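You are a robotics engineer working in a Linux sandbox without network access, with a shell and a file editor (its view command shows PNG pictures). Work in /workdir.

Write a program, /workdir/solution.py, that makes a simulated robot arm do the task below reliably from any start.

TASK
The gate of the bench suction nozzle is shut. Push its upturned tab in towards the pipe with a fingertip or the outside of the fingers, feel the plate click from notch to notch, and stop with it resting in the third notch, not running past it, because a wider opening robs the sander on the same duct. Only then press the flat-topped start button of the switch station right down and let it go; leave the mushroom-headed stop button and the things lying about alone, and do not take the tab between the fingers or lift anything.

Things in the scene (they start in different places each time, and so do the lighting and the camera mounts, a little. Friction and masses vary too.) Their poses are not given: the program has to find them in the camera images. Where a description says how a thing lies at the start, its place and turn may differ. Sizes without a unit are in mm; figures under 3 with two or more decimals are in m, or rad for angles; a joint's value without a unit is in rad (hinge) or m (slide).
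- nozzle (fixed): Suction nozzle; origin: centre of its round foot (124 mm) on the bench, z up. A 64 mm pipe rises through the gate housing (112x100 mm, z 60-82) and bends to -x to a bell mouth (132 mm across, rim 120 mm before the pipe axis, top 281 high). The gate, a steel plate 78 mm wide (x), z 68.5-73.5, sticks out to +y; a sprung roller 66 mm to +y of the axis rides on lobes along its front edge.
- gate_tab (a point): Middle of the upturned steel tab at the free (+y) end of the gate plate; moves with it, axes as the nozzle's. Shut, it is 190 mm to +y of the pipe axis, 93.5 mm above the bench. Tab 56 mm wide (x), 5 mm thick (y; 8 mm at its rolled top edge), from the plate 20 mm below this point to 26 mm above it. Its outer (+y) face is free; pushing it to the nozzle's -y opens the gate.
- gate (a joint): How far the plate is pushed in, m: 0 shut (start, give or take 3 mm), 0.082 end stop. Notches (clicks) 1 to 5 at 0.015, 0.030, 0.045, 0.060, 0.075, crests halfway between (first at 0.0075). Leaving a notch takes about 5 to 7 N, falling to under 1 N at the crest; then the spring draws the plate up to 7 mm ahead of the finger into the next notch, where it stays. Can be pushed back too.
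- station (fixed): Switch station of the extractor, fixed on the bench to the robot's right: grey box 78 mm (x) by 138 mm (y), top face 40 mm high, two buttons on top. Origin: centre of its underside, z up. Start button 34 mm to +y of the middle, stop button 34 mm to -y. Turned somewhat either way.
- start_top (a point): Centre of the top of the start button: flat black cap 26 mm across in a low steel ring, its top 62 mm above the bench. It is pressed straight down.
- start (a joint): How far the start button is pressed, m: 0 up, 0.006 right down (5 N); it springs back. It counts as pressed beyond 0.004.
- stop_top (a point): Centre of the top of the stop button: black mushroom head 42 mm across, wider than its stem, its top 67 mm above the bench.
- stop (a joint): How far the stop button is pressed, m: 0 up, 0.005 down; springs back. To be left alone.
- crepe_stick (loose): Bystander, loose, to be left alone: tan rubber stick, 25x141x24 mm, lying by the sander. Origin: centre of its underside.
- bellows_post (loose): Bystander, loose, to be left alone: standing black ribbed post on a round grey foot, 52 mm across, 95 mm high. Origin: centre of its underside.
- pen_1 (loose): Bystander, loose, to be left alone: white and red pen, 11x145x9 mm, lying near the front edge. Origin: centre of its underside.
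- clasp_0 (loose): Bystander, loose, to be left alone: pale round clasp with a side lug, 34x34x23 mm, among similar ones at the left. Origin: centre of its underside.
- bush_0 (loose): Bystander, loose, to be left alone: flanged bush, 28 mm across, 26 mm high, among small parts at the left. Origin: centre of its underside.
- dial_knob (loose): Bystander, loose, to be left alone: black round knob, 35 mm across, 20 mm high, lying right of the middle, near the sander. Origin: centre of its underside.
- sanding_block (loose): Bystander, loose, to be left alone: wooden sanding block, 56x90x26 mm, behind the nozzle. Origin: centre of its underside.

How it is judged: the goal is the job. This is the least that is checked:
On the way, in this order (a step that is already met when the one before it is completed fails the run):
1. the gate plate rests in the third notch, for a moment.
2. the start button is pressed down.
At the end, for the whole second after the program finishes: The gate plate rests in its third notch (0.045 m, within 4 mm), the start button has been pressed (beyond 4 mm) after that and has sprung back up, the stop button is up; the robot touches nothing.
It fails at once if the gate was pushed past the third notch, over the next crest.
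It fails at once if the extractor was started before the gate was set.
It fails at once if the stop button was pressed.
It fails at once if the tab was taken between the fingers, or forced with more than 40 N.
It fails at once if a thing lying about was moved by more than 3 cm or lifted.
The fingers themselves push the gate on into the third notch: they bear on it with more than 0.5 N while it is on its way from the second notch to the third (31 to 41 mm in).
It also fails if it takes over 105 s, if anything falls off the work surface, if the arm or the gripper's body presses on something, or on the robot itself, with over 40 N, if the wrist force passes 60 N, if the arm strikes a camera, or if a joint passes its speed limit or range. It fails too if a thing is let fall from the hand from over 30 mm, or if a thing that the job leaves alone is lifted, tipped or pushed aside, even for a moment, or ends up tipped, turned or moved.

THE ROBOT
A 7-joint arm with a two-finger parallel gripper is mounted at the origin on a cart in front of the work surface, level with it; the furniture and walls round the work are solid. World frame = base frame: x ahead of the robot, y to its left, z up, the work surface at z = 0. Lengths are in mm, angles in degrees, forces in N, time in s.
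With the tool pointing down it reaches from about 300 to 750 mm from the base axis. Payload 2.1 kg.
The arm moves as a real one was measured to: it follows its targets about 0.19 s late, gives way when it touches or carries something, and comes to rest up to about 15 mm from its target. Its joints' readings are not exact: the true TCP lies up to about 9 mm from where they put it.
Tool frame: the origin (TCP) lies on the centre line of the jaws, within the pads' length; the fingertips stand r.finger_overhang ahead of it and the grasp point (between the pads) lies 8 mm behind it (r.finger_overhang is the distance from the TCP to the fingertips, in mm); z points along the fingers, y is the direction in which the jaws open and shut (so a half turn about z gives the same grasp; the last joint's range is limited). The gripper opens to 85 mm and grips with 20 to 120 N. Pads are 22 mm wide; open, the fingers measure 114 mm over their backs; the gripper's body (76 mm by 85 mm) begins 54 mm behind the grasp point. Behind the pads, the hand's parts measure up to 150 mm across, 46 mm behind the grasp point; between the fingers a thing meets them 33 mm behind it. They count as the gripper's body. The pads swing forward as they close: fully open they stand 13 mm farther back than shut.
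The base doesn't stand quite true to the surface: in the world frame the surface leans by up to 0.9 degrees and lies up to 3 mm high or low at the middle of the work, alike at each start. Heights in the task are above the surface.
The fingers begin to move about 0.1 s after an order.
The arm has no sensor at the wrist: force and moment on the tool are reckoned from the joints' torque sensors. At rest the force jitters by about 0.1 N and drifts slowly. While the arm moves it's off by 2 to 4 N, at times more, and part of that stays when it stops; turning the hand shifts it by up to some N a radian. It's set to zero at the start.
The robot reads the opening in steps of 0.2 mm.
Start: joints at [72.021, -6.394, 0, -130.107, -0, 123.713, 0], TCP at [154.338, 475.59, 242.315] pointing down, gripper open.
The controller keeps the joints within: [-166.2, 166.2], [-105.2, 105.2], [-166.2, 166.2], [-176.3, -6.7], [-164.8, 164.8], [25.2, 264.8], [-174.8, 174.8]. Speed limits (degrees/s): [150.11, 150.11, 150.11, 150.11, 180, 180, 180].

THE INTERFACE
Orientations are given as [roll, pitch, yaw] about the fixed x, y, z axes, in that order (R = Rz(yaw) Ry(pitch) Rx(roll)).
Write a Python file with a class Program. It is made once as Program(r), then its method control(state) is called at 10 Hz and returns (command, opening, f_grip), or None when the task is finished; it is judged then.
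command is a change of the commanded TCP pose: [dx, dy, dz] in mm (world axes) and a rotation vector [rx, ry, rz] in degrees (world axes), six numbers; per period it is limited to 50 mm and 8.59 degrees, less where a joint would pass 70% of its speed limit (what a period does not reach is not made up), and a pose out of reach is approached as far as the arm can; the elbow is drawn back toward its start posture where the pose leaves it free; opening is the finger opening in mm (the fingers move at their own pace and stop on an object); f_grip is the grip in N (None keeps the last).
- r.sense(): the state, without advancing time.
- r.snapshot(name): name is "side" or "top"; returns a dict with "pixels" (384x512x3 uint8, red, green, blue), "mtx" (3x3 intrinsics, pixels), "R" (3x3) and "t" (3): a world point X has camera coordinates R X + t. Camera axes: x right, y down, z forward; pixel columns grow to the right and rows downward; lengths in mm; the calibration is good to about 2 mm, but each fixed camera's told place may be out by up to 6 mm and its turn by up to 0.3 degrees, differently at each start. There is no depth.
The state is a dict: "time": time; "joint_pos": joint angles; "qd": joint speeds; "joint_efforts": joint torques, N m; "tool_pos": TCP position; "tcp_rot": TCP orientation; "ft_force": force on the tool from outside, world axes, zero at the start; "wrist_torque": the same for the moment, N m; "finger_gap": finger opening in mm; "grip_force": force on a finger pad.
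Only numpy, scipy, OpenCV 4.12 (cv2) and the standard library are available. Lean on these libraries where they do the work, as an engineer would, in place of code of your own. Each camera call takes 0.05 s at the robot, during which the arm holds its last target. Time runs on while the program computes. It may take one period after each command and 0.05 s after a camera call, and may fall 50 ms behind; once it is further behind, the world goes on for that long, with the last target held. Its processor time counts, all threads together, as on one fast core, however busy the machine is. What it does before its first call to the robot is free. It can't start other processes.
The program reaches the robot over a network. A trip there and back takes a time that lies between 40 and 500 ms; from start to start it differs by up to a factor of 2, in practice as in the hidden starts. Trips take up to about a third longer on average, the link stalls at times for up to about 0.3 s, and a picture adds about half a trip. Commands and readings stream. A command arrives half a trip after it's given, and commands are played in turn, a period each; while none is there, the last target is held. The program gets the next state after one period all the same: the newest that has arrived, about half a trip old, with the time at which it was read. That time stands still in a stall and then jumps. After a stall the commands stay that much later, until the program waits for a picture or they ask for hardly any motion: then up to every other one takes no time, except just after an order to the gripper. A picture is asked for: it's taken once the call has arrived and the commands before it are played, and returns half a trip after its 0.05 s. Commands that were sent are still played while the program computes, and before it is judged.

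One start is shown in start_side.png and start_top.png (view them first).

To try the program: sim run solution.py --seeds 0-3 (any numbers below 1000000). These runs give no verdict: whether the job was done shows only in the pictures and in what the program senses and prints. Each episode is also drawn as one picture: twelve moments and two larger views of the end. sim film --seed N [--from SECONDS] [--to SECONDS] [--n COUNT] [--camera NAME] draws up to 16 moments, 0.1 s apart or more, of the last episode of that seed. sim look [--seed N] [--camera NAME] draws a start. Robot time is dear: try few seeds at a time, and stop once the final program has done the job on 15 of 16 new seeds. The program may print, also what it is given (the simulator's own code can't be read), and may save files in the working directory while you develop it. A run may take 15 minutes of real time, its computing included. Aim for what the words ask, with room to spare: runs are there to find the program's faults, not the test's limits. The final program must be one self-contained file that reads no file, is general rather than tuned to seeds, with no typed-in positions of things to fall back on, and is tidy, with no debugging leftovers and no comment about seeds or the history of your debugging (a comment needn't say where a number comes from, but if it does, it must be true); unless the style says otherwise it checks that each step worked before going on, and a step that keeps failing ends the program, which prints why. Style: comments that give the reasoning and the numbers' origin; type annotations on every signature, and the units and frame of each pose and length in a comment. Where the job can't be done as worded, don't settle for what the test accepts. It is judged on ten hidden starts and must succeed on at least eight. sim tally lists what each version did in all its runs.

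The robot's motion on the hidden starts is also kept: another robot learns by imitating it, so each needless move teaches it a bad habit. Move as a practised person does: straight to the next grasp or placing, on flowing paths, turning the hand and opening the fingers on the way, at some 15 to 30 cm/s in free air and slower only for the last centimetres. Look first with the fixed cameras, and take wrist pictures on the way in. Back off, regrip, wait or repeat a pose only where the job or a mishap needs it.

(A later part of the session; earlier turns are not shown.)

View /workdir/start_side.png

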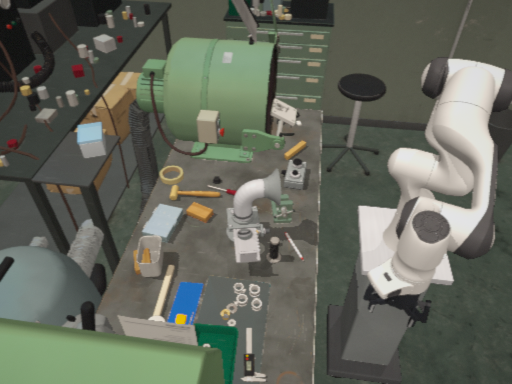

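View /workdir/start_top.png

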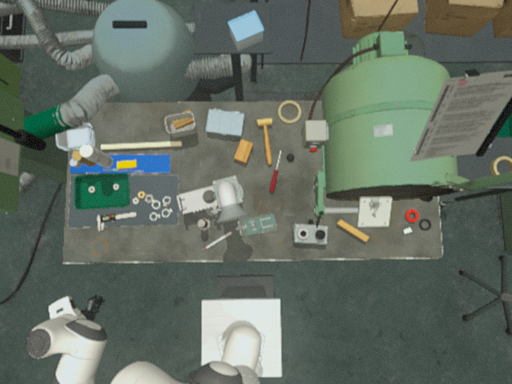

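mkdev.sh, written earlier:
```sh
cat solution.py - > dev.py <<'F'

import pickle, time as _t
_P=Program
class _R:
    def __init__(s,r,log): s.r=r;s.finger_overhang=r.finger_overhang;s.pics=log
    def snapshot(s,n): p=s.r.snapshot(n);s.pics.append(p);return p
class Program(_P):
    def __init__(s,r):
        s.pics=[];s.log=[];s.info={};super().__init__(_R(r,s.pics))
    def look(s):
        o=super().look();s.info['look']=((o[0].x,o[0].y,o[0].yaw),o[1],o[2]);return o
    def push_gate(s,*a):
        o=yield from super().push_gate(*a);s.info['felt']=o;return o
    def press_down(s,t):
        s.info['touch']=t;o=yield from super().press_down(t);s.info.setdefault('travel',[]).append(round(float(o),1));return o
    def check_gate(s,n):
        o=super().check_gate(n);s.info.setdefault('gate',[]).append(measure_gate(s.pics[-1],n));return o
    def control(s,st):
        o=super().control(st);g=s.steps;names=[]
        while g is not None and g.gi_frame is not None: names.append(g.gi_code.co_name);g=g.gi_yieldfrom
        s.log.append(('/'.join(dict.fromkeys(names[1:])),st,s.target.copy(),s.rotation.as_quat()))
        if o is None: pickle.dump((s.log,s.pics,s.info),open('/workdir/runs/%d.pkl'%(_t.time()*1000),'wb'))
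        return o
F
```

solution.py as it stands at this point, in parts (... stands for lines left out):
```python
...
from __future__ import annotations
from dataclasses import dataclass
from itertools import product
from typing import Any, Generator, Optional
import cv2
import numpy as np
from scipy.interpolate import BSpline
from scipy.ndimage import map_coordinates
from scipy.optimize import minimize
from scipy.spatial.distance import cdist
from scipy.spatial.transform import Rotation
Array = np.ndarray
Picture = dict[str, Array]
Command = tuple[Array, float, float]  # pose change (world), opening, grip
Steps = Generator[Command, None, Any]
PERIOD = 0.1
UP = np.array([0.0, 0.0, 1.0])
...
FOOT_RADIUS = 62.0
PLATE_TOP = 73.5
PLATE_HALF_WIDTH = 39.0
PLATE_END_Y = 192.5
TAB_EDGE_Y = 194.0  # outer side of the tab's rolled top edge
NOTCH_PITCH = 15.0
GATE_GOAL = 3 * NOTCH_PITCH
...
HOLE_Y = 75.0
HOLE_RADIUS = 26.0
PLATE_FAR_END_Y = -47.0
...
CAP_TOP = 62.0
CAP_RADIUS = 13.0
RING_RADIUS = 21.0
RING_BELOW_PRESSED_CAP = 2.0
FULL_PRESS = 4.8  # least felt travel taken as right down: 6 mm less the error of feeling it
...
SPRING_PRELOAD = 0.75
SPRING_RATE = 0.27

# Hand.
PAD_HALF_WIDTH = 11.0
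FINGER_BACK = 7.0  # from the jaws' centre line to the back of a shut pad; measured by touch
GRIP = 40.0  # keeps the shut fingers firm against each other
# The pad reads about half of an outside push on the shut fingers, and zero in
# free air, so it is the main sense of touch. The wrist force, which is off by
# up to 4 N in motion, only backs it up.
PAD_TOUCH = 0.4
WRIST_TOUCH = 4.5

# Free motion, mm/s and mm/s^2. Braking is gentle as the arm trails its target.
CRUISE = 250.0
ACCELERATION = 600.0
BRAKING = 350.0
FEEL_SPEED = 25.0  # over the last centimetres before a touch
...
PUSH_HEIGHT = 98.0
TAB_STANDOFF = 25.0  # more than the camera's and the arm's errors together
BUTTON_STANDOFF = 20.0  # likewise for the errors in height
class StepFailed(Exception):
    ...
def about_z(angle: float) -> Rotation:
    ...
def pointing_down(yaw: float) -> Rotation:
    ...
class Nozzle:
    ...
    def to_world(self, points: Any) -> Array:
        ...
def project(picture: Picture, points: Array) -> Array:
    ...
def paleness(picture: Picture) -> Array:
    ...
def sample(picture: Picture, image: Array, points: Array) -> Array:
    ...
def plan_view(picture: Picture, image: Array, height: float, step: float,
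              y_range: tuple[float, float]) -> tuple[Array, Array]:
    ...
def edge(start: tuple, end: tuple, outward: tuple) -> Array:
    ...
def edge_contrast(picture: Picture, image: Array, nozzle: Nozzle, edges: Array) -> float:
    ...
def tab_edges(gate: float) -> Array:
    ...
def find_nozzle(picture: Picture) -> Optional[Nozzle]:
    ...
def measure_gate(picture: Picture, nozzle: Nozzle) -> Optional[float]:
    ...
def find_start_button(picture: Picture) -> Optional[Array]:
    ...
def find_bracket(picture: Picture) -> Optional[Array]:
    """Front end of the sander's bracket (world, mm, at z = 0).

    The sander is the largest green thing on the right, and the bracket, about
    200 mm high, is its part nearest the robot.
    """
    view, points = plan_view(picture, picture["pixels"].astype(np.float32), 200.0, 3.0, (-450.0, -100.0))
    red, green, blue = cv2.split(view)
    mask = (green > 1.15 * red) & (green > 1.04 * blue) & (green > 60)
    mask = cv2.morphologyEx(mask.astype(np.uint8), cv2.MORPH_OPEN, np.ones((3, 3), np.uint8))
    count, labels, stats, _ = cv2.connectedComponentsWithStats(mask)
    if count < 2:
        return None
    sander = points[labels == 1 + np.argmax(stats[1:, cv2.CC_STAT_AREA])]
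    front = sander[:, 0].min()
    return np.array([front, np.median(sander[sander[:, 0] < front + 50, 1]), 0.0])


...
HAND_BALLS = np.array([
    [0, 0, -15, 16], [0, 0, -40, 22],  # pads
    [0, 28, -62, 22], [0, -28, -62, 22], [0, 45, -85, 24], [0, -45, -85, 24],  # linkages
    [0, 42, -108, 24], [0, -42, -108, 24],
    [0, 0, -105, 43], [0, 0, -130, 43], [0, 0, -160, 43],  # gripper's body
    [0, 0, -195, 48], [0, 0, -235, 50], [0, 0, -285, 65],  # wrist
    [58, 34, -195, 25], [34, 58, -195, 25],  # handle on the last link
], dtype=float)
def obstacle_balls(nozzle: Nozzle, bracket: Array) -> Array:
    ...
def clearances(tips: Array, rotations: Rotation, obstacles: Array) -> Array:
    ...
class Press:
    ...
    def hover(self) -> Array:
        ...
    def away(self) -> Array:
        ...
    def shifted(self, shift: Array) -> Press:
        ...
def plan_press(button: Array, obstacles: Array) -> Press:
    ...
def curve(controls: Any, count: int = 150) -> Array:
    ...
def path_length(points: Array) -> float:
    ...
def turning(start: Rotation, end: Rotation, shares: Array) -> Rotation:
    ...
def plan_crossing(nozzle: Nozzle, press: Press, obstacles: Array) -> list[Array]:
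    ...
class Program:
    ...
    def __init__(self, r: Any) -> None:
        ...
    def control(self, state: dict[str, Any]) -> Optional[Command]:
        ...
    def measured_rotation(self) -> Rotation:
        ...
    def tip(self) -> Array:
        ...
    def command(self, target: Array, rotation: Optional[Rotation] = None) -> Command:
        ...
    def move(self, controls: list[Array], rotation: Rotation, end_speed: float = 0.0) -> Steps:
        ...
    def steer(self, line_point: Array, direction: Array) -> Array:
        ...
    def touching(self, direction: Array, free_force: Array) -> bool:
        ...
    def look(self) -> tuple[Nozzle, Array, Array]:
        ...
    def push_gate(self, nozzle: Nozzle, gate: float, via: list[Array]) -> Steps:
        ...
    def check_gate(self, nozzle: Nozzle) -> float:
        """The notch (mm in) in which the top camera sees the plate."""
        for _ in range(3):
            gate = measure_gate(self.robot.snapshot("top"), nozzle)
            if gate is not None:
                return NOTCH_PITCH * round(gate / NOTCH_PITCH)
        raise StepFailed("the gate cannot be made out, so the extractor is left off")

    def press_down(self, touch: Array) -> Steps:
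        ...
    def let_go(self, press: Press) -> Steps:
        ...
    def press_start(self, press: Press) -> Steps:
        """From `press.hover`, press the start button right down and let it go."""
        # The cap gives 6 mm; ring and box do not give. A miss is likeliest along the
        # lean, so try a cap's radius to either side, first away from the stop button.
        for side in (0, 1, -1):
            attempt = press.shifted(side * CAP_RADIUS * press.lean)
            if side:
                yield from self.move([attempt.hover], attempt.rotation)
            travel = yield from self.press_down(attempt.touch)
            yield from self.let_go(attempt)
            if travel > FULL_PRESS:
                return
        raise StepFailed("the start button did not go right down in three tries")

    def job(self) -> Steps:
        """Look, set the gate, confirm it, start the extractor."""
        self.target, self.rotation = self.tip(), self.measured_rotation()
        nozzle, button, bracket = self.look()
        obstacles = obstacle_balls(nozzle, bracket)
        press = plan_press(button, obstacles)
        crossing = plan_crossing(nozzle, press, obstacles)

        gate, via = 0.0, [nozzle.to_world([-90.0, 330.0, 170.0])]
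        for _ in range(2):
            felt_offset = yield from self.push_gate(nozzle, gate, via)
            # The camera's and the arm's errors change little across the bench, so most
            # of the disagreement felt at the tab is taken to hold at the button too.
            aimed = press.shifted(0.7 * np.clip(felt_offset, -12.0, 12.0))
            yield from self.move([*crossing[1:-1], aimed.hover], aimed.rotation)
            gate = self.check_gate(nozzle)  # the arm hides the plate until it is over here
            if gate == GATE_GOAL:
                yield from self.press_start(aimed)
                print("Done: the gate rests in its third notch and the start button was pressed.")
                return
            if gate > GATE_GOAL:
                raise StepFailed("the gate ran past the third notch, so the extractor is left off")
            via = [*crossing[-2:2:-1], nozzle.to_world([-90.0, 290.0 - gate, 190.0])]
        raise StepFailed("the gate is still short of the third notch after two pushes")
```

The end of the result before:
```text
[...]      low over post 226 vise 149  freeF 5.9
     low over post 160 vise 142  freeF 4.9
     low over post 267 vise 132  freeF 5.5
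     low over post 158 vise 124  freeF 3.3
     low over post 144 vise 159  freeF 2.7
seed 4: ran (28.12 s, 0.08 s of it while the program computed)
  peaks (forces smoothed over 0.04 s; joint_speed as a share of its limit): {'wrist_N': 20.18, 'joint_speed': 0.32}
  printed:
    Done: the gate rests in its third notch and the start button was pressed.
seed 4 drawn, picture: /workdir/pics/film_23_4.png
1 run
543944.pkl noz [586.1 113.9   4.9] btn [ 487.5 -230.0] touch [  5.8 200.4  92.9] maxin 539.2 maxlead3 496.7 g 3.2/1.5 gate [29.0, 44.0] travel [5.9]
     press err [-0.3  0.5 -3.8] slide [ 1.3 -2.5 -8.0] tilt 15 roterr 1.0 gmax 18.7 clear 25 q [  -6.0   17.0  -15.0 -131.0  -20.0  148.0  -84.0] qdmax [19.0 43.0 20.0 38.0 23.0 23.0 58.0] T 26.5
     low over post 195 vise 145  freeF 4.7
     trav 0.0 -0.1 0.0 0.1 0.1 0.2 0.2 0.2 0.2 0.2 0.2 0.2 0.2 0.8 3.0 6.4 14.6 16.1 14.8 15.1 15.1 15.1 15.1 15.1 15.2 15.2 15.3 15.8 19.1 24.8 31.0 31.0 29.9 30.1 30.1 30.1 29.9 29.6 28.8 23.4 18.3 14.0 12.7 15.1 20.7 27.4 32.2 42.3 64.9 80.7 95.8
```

```bash
cd /workdir; python3 summ.py 1 v | grep -A60 press_start | head -45 | cut -c1-130; python3 - <<'E'
import pickle,glob,numpy as np
for f in sorted(glob.glob('runs/*.pkl')):
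    log,_,_=pickle.load(open(f,'rb'))
    print([(l[0],round(l[1]['time'],1),l[1]['ft_force'].round(1).tolist()) for l in log if l[1]['grip_force']<.05 and np.linalg.norm(l[1]['ft_force'])>4.3])
E
```

View /workdir/pics/film_23_4.png

```text
press_start/press_down 22.32 [ 0.7 -0.7 17.5] [-19.7  33.4  57.0] [1.5 1.5 1.1] 0.0 [   2    5  -21 -136  -21  141  -81]
press_start/press_down 22.85 [ 1.4 -0.9 15.0] [-8.1  1.8 19.0] [1.3 0.6 0.0] 0.0 [  -2   13  -19 -133  -20  145  -84]
press_start/press_down 23.03 [ 2.2 -1.2 12.5] [-7.0  1.9 19.1] [1.5 0.7 1.1] 0.0 [  -2   13  -19 -132  -20  145  -84]
press_start/press_down 23.12 [ 2.9 -1.4 10.0] [-6.5  1.9 19.3] [1.1 0.8 1.2] 0.0 [  -2   13  -19 -132  -20  145  -84]
press_start/press_down 23.21 [ 3.6 -1.6  7.5] [-6.4  2.0 19.3] [0.9 0.5 1.6] 0.0 [  -2   13  -19 -132  -20  145  -84]
press_start/press_down 23.30 [ 4.3 -1.9  5.0] [-6.3  2.1 18.9] [0.3 0.4 1.9] 0.0 [  -3   13  -19 -132  -20  145  -84]
press_start/press_down 23.43 [ 5.0 -2.1  2.5] [-6.0  2.1 16.8] [1.0 0.2 2.1] 0.0 [  -3   13  -18 -132  -20  146  -84]
press_start/press_down 23.52 [ 5.7 -2.4  0.8] [-5.7  1.9 14.7] [1.6 0.5 1.1] 0.0 [  -4   14  -18 -132  -20  146  -84]
press_start/press_down 23.57 [ 6.4 -2.6 -0.9] [-5.5  1.9 13.6] [1.2 0.1 1.2] 0.0 [  -4   14  -18 -132  -20  146  -84]
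press_start/press_down 23.71 [ 6.9 -2.8 -2.6] [-4.6  1.6  9.8] [-0.1  0.2  0.9] 0.0 [  -4   14  -17 -132  -20  146  -84]
press_start/press_down 23.82 [ 7.4 -3.0 -4.3] [-3.7  1.5  6.8] [0.9 0.3 1.3] 0.0 [  -5   15  -17 -132  -20  147  -84]
press_start/press_down 23.90 [ 7.8 -3.1 -6.0] [-3.2  1.3  4.9] [0.6 1.2 1.7] 0.0 [  -5   15  -17 -132  -20  147  -84]
press_start/press_down 23.98 [ 8.1 -3.3 -7.7] [-2.6  1.1  3.2] [-0.2  0.8  0.8] 0.0 [  -5   16  -16 -132  -20  147  -84]
press_start/press_down 24.12 [ 8.3 -3.4 -9.4] [-1.6  0.9  0.5] [0.4 0.1 0.9] 0.0 [  -6   16  -16 -131  -20  147  -84]
press_start/press_down 24.22 [  8.4  -3.4 -11.1] [-0.9  0.7 -1.1] [0.6 0.3 1.5] 0.0 [  -6   16  -16 -131  -20  147  -84]
press_start/press_down 24.29 [  8.4  -3.5 -12.8] [-0.5  0.6 -2.3] [1.0 0.9 1.3] 0.0 [  -6   17  -16 -131  -20  147  -84]
press_start/press_down 24.42 [  8.4  -3.5 -14.5] [-0.3  0.5 -3.8] [-0.1  1.6  2.9] 0.7 [  -6   17  -15 -131  -20  148  -84]
press_start/press_down 24.52 [  8.4  -3.5 -16.2] [-0.3  0.6 -4.5] [-0.4  1.6  2.8] 0.9 [  -7   17  -15 -131  -20  148  -84]
press_start/press_down 24.61 [  8.4  -3.5 -17.9] [-0.3  0.6 -5.1] [-0.2  1.7  3.5] 1.0 [  -7   17  -15 -131  -20  148  -84]
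press_start/press_down 24.70 [  8.4  -3.5 -19.6] [-0.3  0.6 -5.9] [-0.1  1.8  4.4] 1.2 [  -7   17  -15 -131  -20  148  -84]
press_start/press_down 24.77 [  8.4  -3.5 -21.3] [-0.3  0.6 -6.6] [-0.1  1.7  4.4] 1.4 [  -7   17  -15 -131  -20  148  -84]
press_start/press_down 24.93 [  8.4  -3.5 -23.0] [-0.3  0.6 -8.2] [-0.8  1.6  4.6] 1.7 [  -7   17  -14 -131  -20  148  -84]
press_start/press_down 25.03 [  8.4  -3.5 -24.7] [-0.2  0.6 -9.2] [-1.4  1.6  5.9] 2.0 [  -8   17  -14 -131  -20  148  -84]
press_start/press_down 25.11 [  8.4  -3.5 -26.4] [-0.1  0.4 -9.6] [-1.7  1.9  7.8] 2.8 [  -8   17  -14 -131  -20  148  -84]
press_start/press_down 25.21 [  8.4  -3.5 -28.1] [-0.1  0.4 -9.6] [-1.8  2.0  8.3] 3.1 [  -8   17  -14 -131  -20  148  -84]
press_start/press_down 25.31 [  8.4  -3.5 -29.8] [-0.1  0.4 -9.7] [-2.2  2.0  8.6] 3.2 [  -8   17  -14 -131  -20  148  -84]
press_start/let_go/move 25.38 [  7.9  -3.3 -26.9] [-0.1  0.4 -9.7] [-2.4  1.9  9.2] 3.4 [  -8   17  -14 -131  -20  148  -84]
press_start/let_go/move 25.52 [  6.5  -2.6 -18.1] [  0.0   0.3 -10.0] [-0.7 -4.3  6.4] 4.3 [  -8   17  -14 -131  -20  148  -84]
press_start/let_go/move 25.62 [ 4.3 -1.3 -3.4] [  1.1  -2.0 -11.8] [-8.4 10.7 34.2] 18.7 [  -8   18  -14 -131  -20  149  -84]
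press_start/let_go/move 25.72 [ 2.4  0.4 12.0] [  1.1  -1.8 -11.5] [-3.4  2.6 13.7] 6.7 [  -8   18  -14 -131  -20  149  -84]
press_start/let_go/move 25.83 [ 1.3  2.0 24.0] [  1.1  -1.9 -11.5] [-3.4  3.3 15.0] 7.4 [  -8   18  -14 -131  -20  149  -84]
press_start/let_go/move 25.93 [ 0.8  3.5 32.5] [  1.1  -1.9 -11.5] [-3.7  3.5 14.3] 7.0 [  -8   18  -14 -131  -20  149  -84]
press_start/let_go/move 25.98 [ 0.8  4.7 37.6] [  1.1  -1.9 -11.4] [-3.5  3.2 11.6] 5.5 [  -8   18  -14 -131  -20  149  -84]
press_start/let_go/move 26.12 [ 0.9  5.1 39.3] [  1.5  -2.1 -10.6] [0.9 0.7 1.7] 0.7 [  -9   18  -13 -131  -20  149  -84]
press_start/let_go 26.22 [ 0.9  5.1 39.3] [ 3.1 -1.9 -7.5] [ 1.1 -0.2 -1.4] 0.2 [  -9   17  -13 -131  -20  149  -84]
press_start/let_go 26.32 [ 0.9  5.1 39.3] [ 4.9 -0.3  0.4] [ 0.9  0.6 -1.7] 0.0 [  -9   16  -13 -131  -20  148  -84]
press_start/let_go 26.35 [ 0.9  5.1 39.3] [5.5 0.5 4.0] [ 0.4  1.3 -1.2] 0.0 [  -9   16  -13 -131  -20  147  -84]
 26.52 [-128.1 -336.2  104.2] [-121.2 -337.7   89.0] [ 0.9 -0.0  0.3] 0.0 [  -9   13  -12 -131  -20  145  -84]
[]
[]
[('push_gate/move', 2.2, [-2.1, 4.1, -0.6]), ('push_gate', 2.8, [-1.9, 4.3, 0.3]), ('push_gate', 2.9, [-1.5, 4.4, -0.9]), ('push_gate', 3.1, [-1.6, 4.5, 0.3]), ('push_gate', 3.2, [-1.4, 5.0, 0.5]), ('push_gate', 3.3, [-0.9, 4.4, 0.1]), ('push_gate', 3.4, [-1.7, 4.5, 0.1]), ('push_gate', 3.5, [-1.5, 4.4, 0.3]), ('push_gate', 3.7, [-0.5, 5.0, -0.4]), ('push_gate', 3.8, [-0.5, 5.0, -0.0]), ('push_gate', 3.9, [-1.7, 5.2, -0.0]), ('push_gate', 4.1, [-2.0, 4.5, -0.4]), ('push_gate', 4.2, [-1.8, 4.8, -0.8]), ('push_gate', 5.4, [-2.2, 4.8, -0.8]), ('move', 8.8, [-1.0, 4.6, -0.1]), ('move', 8.9, [-0.3, 4.3, -1.8]), ('move', 9.3, [-1.5, 5.7, -0.6]), ('move', 9.4, [-0.3, 4.6, -1.0]), ('move', 9.5, [-2.0, 4.5, -0.2]), ('move', 9.6, [-0.2, 4.3, -0.3]), ('move', 9.9, [-1.0, 4.6, 0.1])]
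[('move', 9.5, [3.7, -3.2, -0.3]), ('move', 9.6, [4.5, -1.6, 0.5]), ('move', 9.7, [4.5, -1.4, -0.1])]
[('move', 9.3, [1.5, -4.9, -1.1]), ('move', 9.4, [1.2, -5.1, -1.7]), ('move', 9.5, [1.3, -4.0, -1.2])]
[]
[]
[('push_gate/move', 2.5, [0.5, 4.4, 0.3]), ('push_gate', 3.5, [2.1, 3.7, 0.8]), ('push_gate', 3.7, [1.6, 4.4, -0.3]), ('move', 8.4, [2.5, 3.3, -1.6]), ('push_gate', 16.6, [1.0, 4.6, -0.0]), ('move', 19.5, [1.6, 4.0, -0.8])]
```

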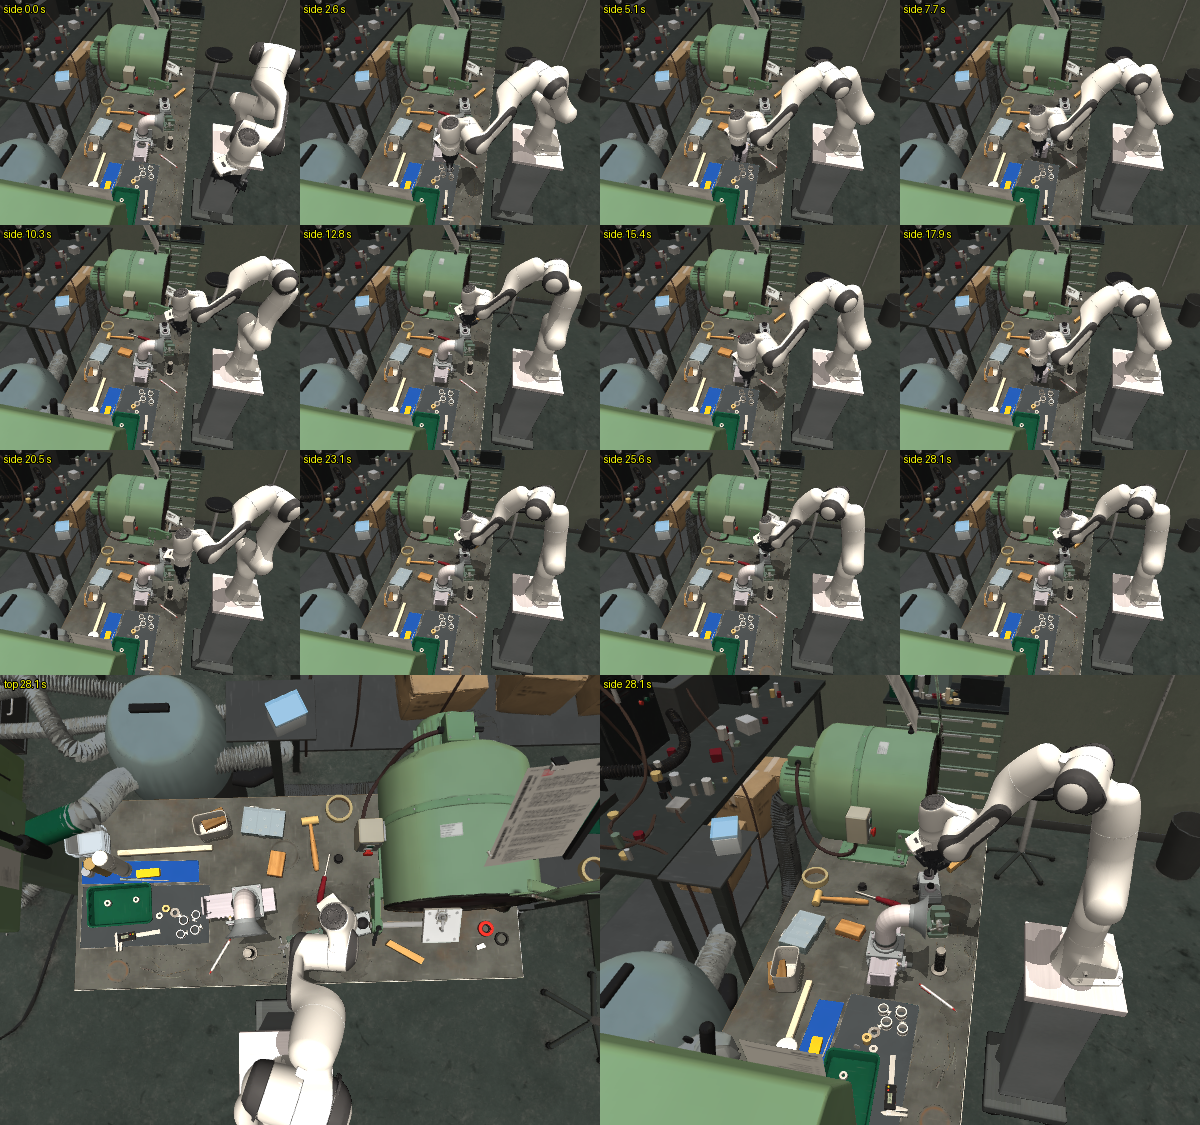

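```bash
cd /workdir; python3 - <<'E'
s=open('solution.py').read()
def rep(a,b):
    global s
    assert s.count(a)==1,a
    s=s.replace(a,b)
rep("# up to 4 N in motion, only backs it up.","# some N in motion, only backs it up.")
rep('"""The notch (mm in) in which the top camera sees the plate."""','"""How far in (mm) the top camera sees the gate."""')
rep("                return NOTCH_PITCH * round(gate / NOTCH_PITCH)\n","                return gate\n")
rep("""            gate = self.check_gate(nozzle)  # the arm hides the plate until it is over here
            if gate == GATE_GOAL:
                yield from self.press_start(aimed)
                print("Done: the gate rests in its third notch and the start button was pressed.")
""","""            seen = self.check_gate(nozzle)  # only here, as the hand hides the plate while at the tab
            gate = NOTCH_PITCH * round(seen / NOTCH_PITCH)
            if gate == GATE_GOAL:
                travel = yield from self.press_start(aimed)
                print(f"Done: gate seen {seen:.0f} mm in, start button pressed {travel:.1f} mm and let go.")
""")
rep('press the start button right down and let it go."""','press the start button right down and let it go; returns its travel (mm)."""')
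rep("            if travel > FULL_PRESS:\n                return\n","            if travel > FULL_PRESS:\n                return travel\n")
rep("""        gate, via = 0.0, [nozzle""","""        gate, via = 0.0, [nozzle""") 
rep("""        gate, via = 0.0, [nozzle.to_world([-90.0, 330.0, 170.0])]
""","""        gate = 0.0
        via = [nozzle.to_world([-90.0, 330.0, 170.0])]  # high over the small parts, to behind the tab
""")
rep("""            via = [*crossing[-2:2:-1]""","""            # Short of the notch: go back round the bell mouth the same way and push on.
            via = [*crossing[-2:2:-1]""")
rep('"""Front end of the sander\'s bracket (world, mm, at z = 0).','"""Front end of the sander\'s bracket (world, mm, at z = 0), or None.')
open('solution.py','w').write(s)
E
sh mkdev.sh; cp dev.py fault.py; cat >> fault.py <<'E'
_fb=find_start_button
def find_start_button(p): return _fb(p)+[0,-26,0]
E
sim run fault.py --seeds 12; python3 summ.py 1 | cut -c1-250; python3 summ.py 1 v | grep press_start | awk 'NR%2==0' | cut -c1-110
```

```text
seed 12: ran (22.06 s, 0.07 s of it while the program computed)
  peaks (forces smoothed over 0.04 s; joint_speed as a share of its limit): {'wrist_N': 13.13, 'joint_speed': 0.29}
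  printed:
    Done: gate seen 45 mm in, start button pressed 6.0 mm and let go.
seed 12 drawn, picture: /workdir/pics/film_24_12.png
1 run
609750.pkl noz [644.1  60.1   2.7] btn [ 519.0 -250.0] touch [  6.0 196.9  92.5] maxin 45.8 maxlead3 9.3 g 3.1/3.1 gate [45.0] travel [2.2, 6.0]
     press err [ -1.7 -14.2 -10.2] slide [ 0.3 -1.1 -2.3] tilt 29 roterr 1.3 gmax 5.1 clear 23 q [  -4.0   24.0  -15.0 -122.0  -39.0  141.0  -65.0] qdmax [19.0 34.0 13.0 28.0 22.0 31.0 51.0] T 20.6
     low over post 274 vise 129  freeF 3.6
     trav 0.0 -0.0 0.0 0.1 0.1 0.1 0.1 0.1 0.1 0.2 1.2 3.7 10.7 16.1 15.4 15.0 15.0 15.0 15.0 15.1 15.1 15.1 15.1 15.2 15.5 18.8 25.0 30.9 30.9 30.0 30.1 30.1 30.1 30.1 30.1 30.1 30.1 30.1 30.1 30.2 30.2 30.2 30.7 31.9 35.4 40.7 45.8 44.7 45.0 44.9
press_start/press_down 13.47 [ -0.8 -14.2  15.0] [-9.6 -5.7 17.5] [-1.9  0.8  0.6] 0.0 [  -3   19  -14 -125  -
press_start/press_down 13.67 [  0.6 -15.7  10.0] [-8.6 -6.0 18.1] [-1.9  0.3  1.1] 0.0 [  -3   19  -14 -124  -
press_start/press_down 13.88 [  2.0 -17.1   5.0] [-8.0 -6.2 16.3] [-1.7  0.7  1.6] 0.0 [  -3   19  -14 -124  -
press_start/press_down 14.07 [  3.3 -18.5   1.6] [-7.1 -7.5 11.4] [-1.4  0.4  1.7] 0.0 [  -3   20  -14 -124  -
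press_start/press_down 14.28 [  4.2 -19.5  -1.8] [-5.8 -9.2  6.1] [-1.3  0.7  1.2] 0.0 [  -4   21  -14 -124  -
press_start/press_down 14.47 [  4.8 -20.1  -5.2] [ -4.5 -10.5   2.4] [-1.5  0.0  1.5] 0.0 [  -4   22  -14 -123
press_start/press_down 14.67 [  5.1 -20.5  -8.6] [ -3.3 -11.5  -0.6] [-1.1  0.8  0.4] 0.0 [  -4   22  -14 -123
press_start/press_down 14.87 [  5.2 -20.7 -12.0] [ -2.5 -12.2  -3.8] [-1.3  0.3  1.7] 0.0 [  -4   23  -14 -123
press_start/press_down 15.07 [  5.2 -20.7 -15.4] [ -2.0 -12.8  -7.4] [-1.4 -0.8  1.2] 0.1 [  -4   23  -14 -123
press_start/press_down 15.28 [  5.1 -20.5 -18.8] [ -1.8 -13.9  -9.7] [-2.5 -0.8  1.3] 0.4 [  -4   24  -15 -122
press_start/press_down 15.47 [  5.1 -20.5 -22.2] [ -1.7 -14.9 -11.7] [-1.1  0.5  2.1] 0.5 [  -4   24  -15 -122
press_start/press_down 15.66 [  5.1 -20.5 -25.6] [ -1.5 -15.3 -12.2] [-2.6  2.1  5.2] 1.6 [  -4   24  -15 -122
press_start/press_down 15.85 [  5.1 -20.5 -29.0] [ -1.5 -15.3 -12.3] [-3.5  3.1  7.2] 2.6 [  -4   24  -15 -122
press_start/let_go/move 16.04 [  4.8 -20.1 -28.4] [ -1.5 -15.3 -12.4] [-4.8  4.2  9.4] 3.5 [  -4   24  -15 -12
press_start/let_go/move 16.27 [  2.3 -17.0  -9.8] [ -1.5 -15.3 -12.5] [-5.5  4.7 12.2] 4.7 [  -4   24  -15 -12
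press_start/let_go/move 16.48 [ -0.4 -10.9  16.7] [ -1.4 -15.3 -12.5] [-6.1  4.5 12.8] 5.1 [  -4   24  -15 -12
press_start/let_go/move 16.66 [-0.8 -5.4 32.4] [ -1.3 -15.4 -12.1] [-3.3  1.0  3.2] 1.0 [  -4   24  -15 -122  
press_start/let_go/move 16.86 [-0.5 -3.0 37.3] [  3.1 -14.2  -4.7] [-1.7 -0.7 -0.2] 0.0 [  -4   23  -15 -122  
press_start/move 17.03 [-0.4 -2.5 34.4] [  7.9 -12.0  13.8] [-1.9 -0.2 -0.6] 0.0 [  -3   21  -15 -122  -40  14
press_start/move 17.24 [-0.1 -0.3 21.7] [ 8.6 -7.9 30.0] [-1.8  0.7 -0.2] 0.0 [  -3   19  -14 -123  -40  139  
press_start/press_down 17.48 [-0.7  0.7 17.5] [ 6.2 -5.8 31.0] [-1.3 -0.5  0.2] 0.0 [  -3   19  -14 -123  -40 
press_start/press_down 17.67 [-1.3  1.6 12.5] [ 1.3 -2.9 25.8] [-1.2 -1.1  1.0] 0.0 [  -3   19  -14 -124  -40 
press_start/press_down 17.85 [-1.1  1.9  7.5] [-1.3 -1.2 20.4] [-2.0  0.1  0.7] 0.0 [  -3   19  -14 -124  -40 
press_start/press_down 18.07 [-0.5  2.0  2.5] [-3.3 -0.1 15.3] [-1.4  0.4  1.2] 0.0 [  -3   20  -14 -124  -40 
press_start/press_down 18.27 [ 0.5  1.9 -0.9] [-4.2  0.8 10.7] [-1.6  0.9  1.0] 0.0 [  -3   20  -14 -124  -40 
press_start/press_down 18.47 [ 1.6  1.6 -4.3] [-4.5  1.7  5.7] [-1.4  0.2  1.3] 0.0 [  -3   21  -14 -124  -40 
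press_start/press_down 18.68 [ 2.7  1.0 -7.7] [-4.9  2.6  0.9] [-0.6 -1.1  1.0] 0.0 [  -3   21  -14 -124  -40 
press_start/press_down 18.85 [  3.3   0.6 -11.1] [-5.0  3.3 -2.1] [-0.5 -0.6  3.2] 0.8 [  -3   22  -14 -124  -
press_start/press_down 19.07 [  3.3   0.6 -14.5] [-4.9  3.3 -3.1] [-1.4 -0.8  4.0] 1.0 [  -3   22  -14 -124  -
press_start/press_down 19.26 [  3.3   0.6 -17.9] [-4.9  3.3 -4.8] [-1.7  0.7  4.9] 1.5 [  -3   22  -14 -124  -
press_start/press_down 19.44 [  3.3   0.6 -21.3] [-4.9  3.3 -6.7] [-2.1  0.7  6.3] 2.0 [  -3   22  -14 -124  -
press_start/let_go/move 19.67 [  3.1   0.6 -20.4] [-4.9  3.2 -8.2] [-4.1  2.2  8.7] 3.6 [  -3   23  -14 -124  
press_start/let_go/move 19.88 [1.8 1.2 0.5] [-4.9  3.2 -8.2] [-4.2  2.7  9.9] 4.4 [  -3   23  -14 -124  -40  1
press_start/let_go/move 20.07 [ 1.1  4.9 24.6] [-4.9  3.2 -8.2] [-4.7  3.1 10.4] 4.6 [  -3   23  -14 -124  -40
press_start/let_go/move 20.27 [ 1.6  9.1 36.0] [-4.2  3.1 -7.0] [-3.8  1.2  4.8] 2.1 [  -3   22  -14 -124  -40
press_start/let_go 20.48 [ 1.7  9.8 37.3] [2.1 2.9 6.7] [-1.5 -0.1 -0.5] 0.0 [  -3   21  -14 -124  -40  140  -
```

```bash
cd /workdir; sim run solution.py --seeds 100-107 | grep -v printed
```

```text
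seed 100: ran (16.85 s, 0.09 s of it while the program computed)
  peaks (forces smoothed over 0.04 s; joint_speed as a share of its limit): {'wrist_N': 15.33, 'joint_speed': 0.4}
    Done: gate seen 45 mm in, start button pressed 5.9 mm and let go.
seed 101: ran (17.92 s, 0.1 s of it while the program computed)
  peaks (forces smoothed over 0.04 s; joint_speed as a share of its limit): {'wrist_N': 14.92, 'joint_speed': 0.36}
    Done: gate seen 44 mm in, start button pressed 5.9 mm and let go.
seed 102: ran (19.14 s, 0.09 s of it while the program computed)
  peaks (forces smoothed over 0.04 s; joint_speed as a share of its limit): {'wrist_N': 15.88, 'joint_speed': 0.36}
    Done: gate seen 46 mm in, start button pressed 6.2 mm and let go.
seed 103: ran (18.02 s, 0.09 s of it while the program computed)
  peaks (forces smoothed over 0.04 s; joint_speed as a share of its limit): {'wrist_N': 14.78, 'joint_speed': 0.37}
    Done: gate seen 45 mm in, start button pressed 6.1 mm and let go.
seed 104: ran (17.17 s, 0.07 s of it while the program computed)
  peaks (forces smoothed over 0.04 s; joint_speed as a share of its limit): {'wrist_N': 15.88, 'joint_speed': 0.39}
    Done: gate seen 45 mm in, start button pressed 6.1 mm and let go.
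seed 105: ran (18.21 s, 0.07 s of it while the program computed)
  peaks (forces smoothed over 0.04 s; joint_speed as a share of its limit): {'wrist_N': 10.63, 'joint_speed': 0.36}
    Done: gate seen 45 mm in, start button pressed 6.0 mm and let go.
seed 106: ran (17.57 s, 0.09 s of it while the program computed)
  peaks (forces smoothed over 0.04 s; joint_speed as a share of its limit): {'wrist_N': 11.67, 'joint_speed': 0.35}
    Done: gate seen 44 mm in, start button pressed 6.1 mm and let go.
seed 107: stopped at 12.98 s: the arm or the gripper's body pressed on something with over 40 N (gripper body on disc_sander_c23) (12.98 s, 0.09 s of it while the program computed)
  peaks (forces smoothed over 0.04 s; joint_speed as a share of its limit): {'wrist_N': 36.84, 'joint_speed': 0.44}
seed 100 drawn, picture: /workdir/pics/film_32_100.png
seed 101 drawn, picture: /workdir/pics/film_32_101.png
seed 102 drawn, picture: /workdir/pics/film_32_102.png
seed 103 drawn, picture: /workdir/pics/film_32_103.png
seed 104 drawn, picture: /workdir/pics/film_32_104.png
seed 105 drawn, picture: /workdir/pics/film_32_105.png
seed 106 drawn, picture: /workdir/pics/film_32_106.png
seed 107 drawn, picture: /workdir/pics/film_32_107.png
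8 run
```

```bash
cd /workdir; sim film --seed 107 --from 11.8 --to 13 --n 6 --camera top; sim look --seed 107 --camera top
```

View /workdir/pics/film_32_107.png

```text
picture: /workdir/pics/part_1_107.png
picture: /workdir/pics/look_3.png
```

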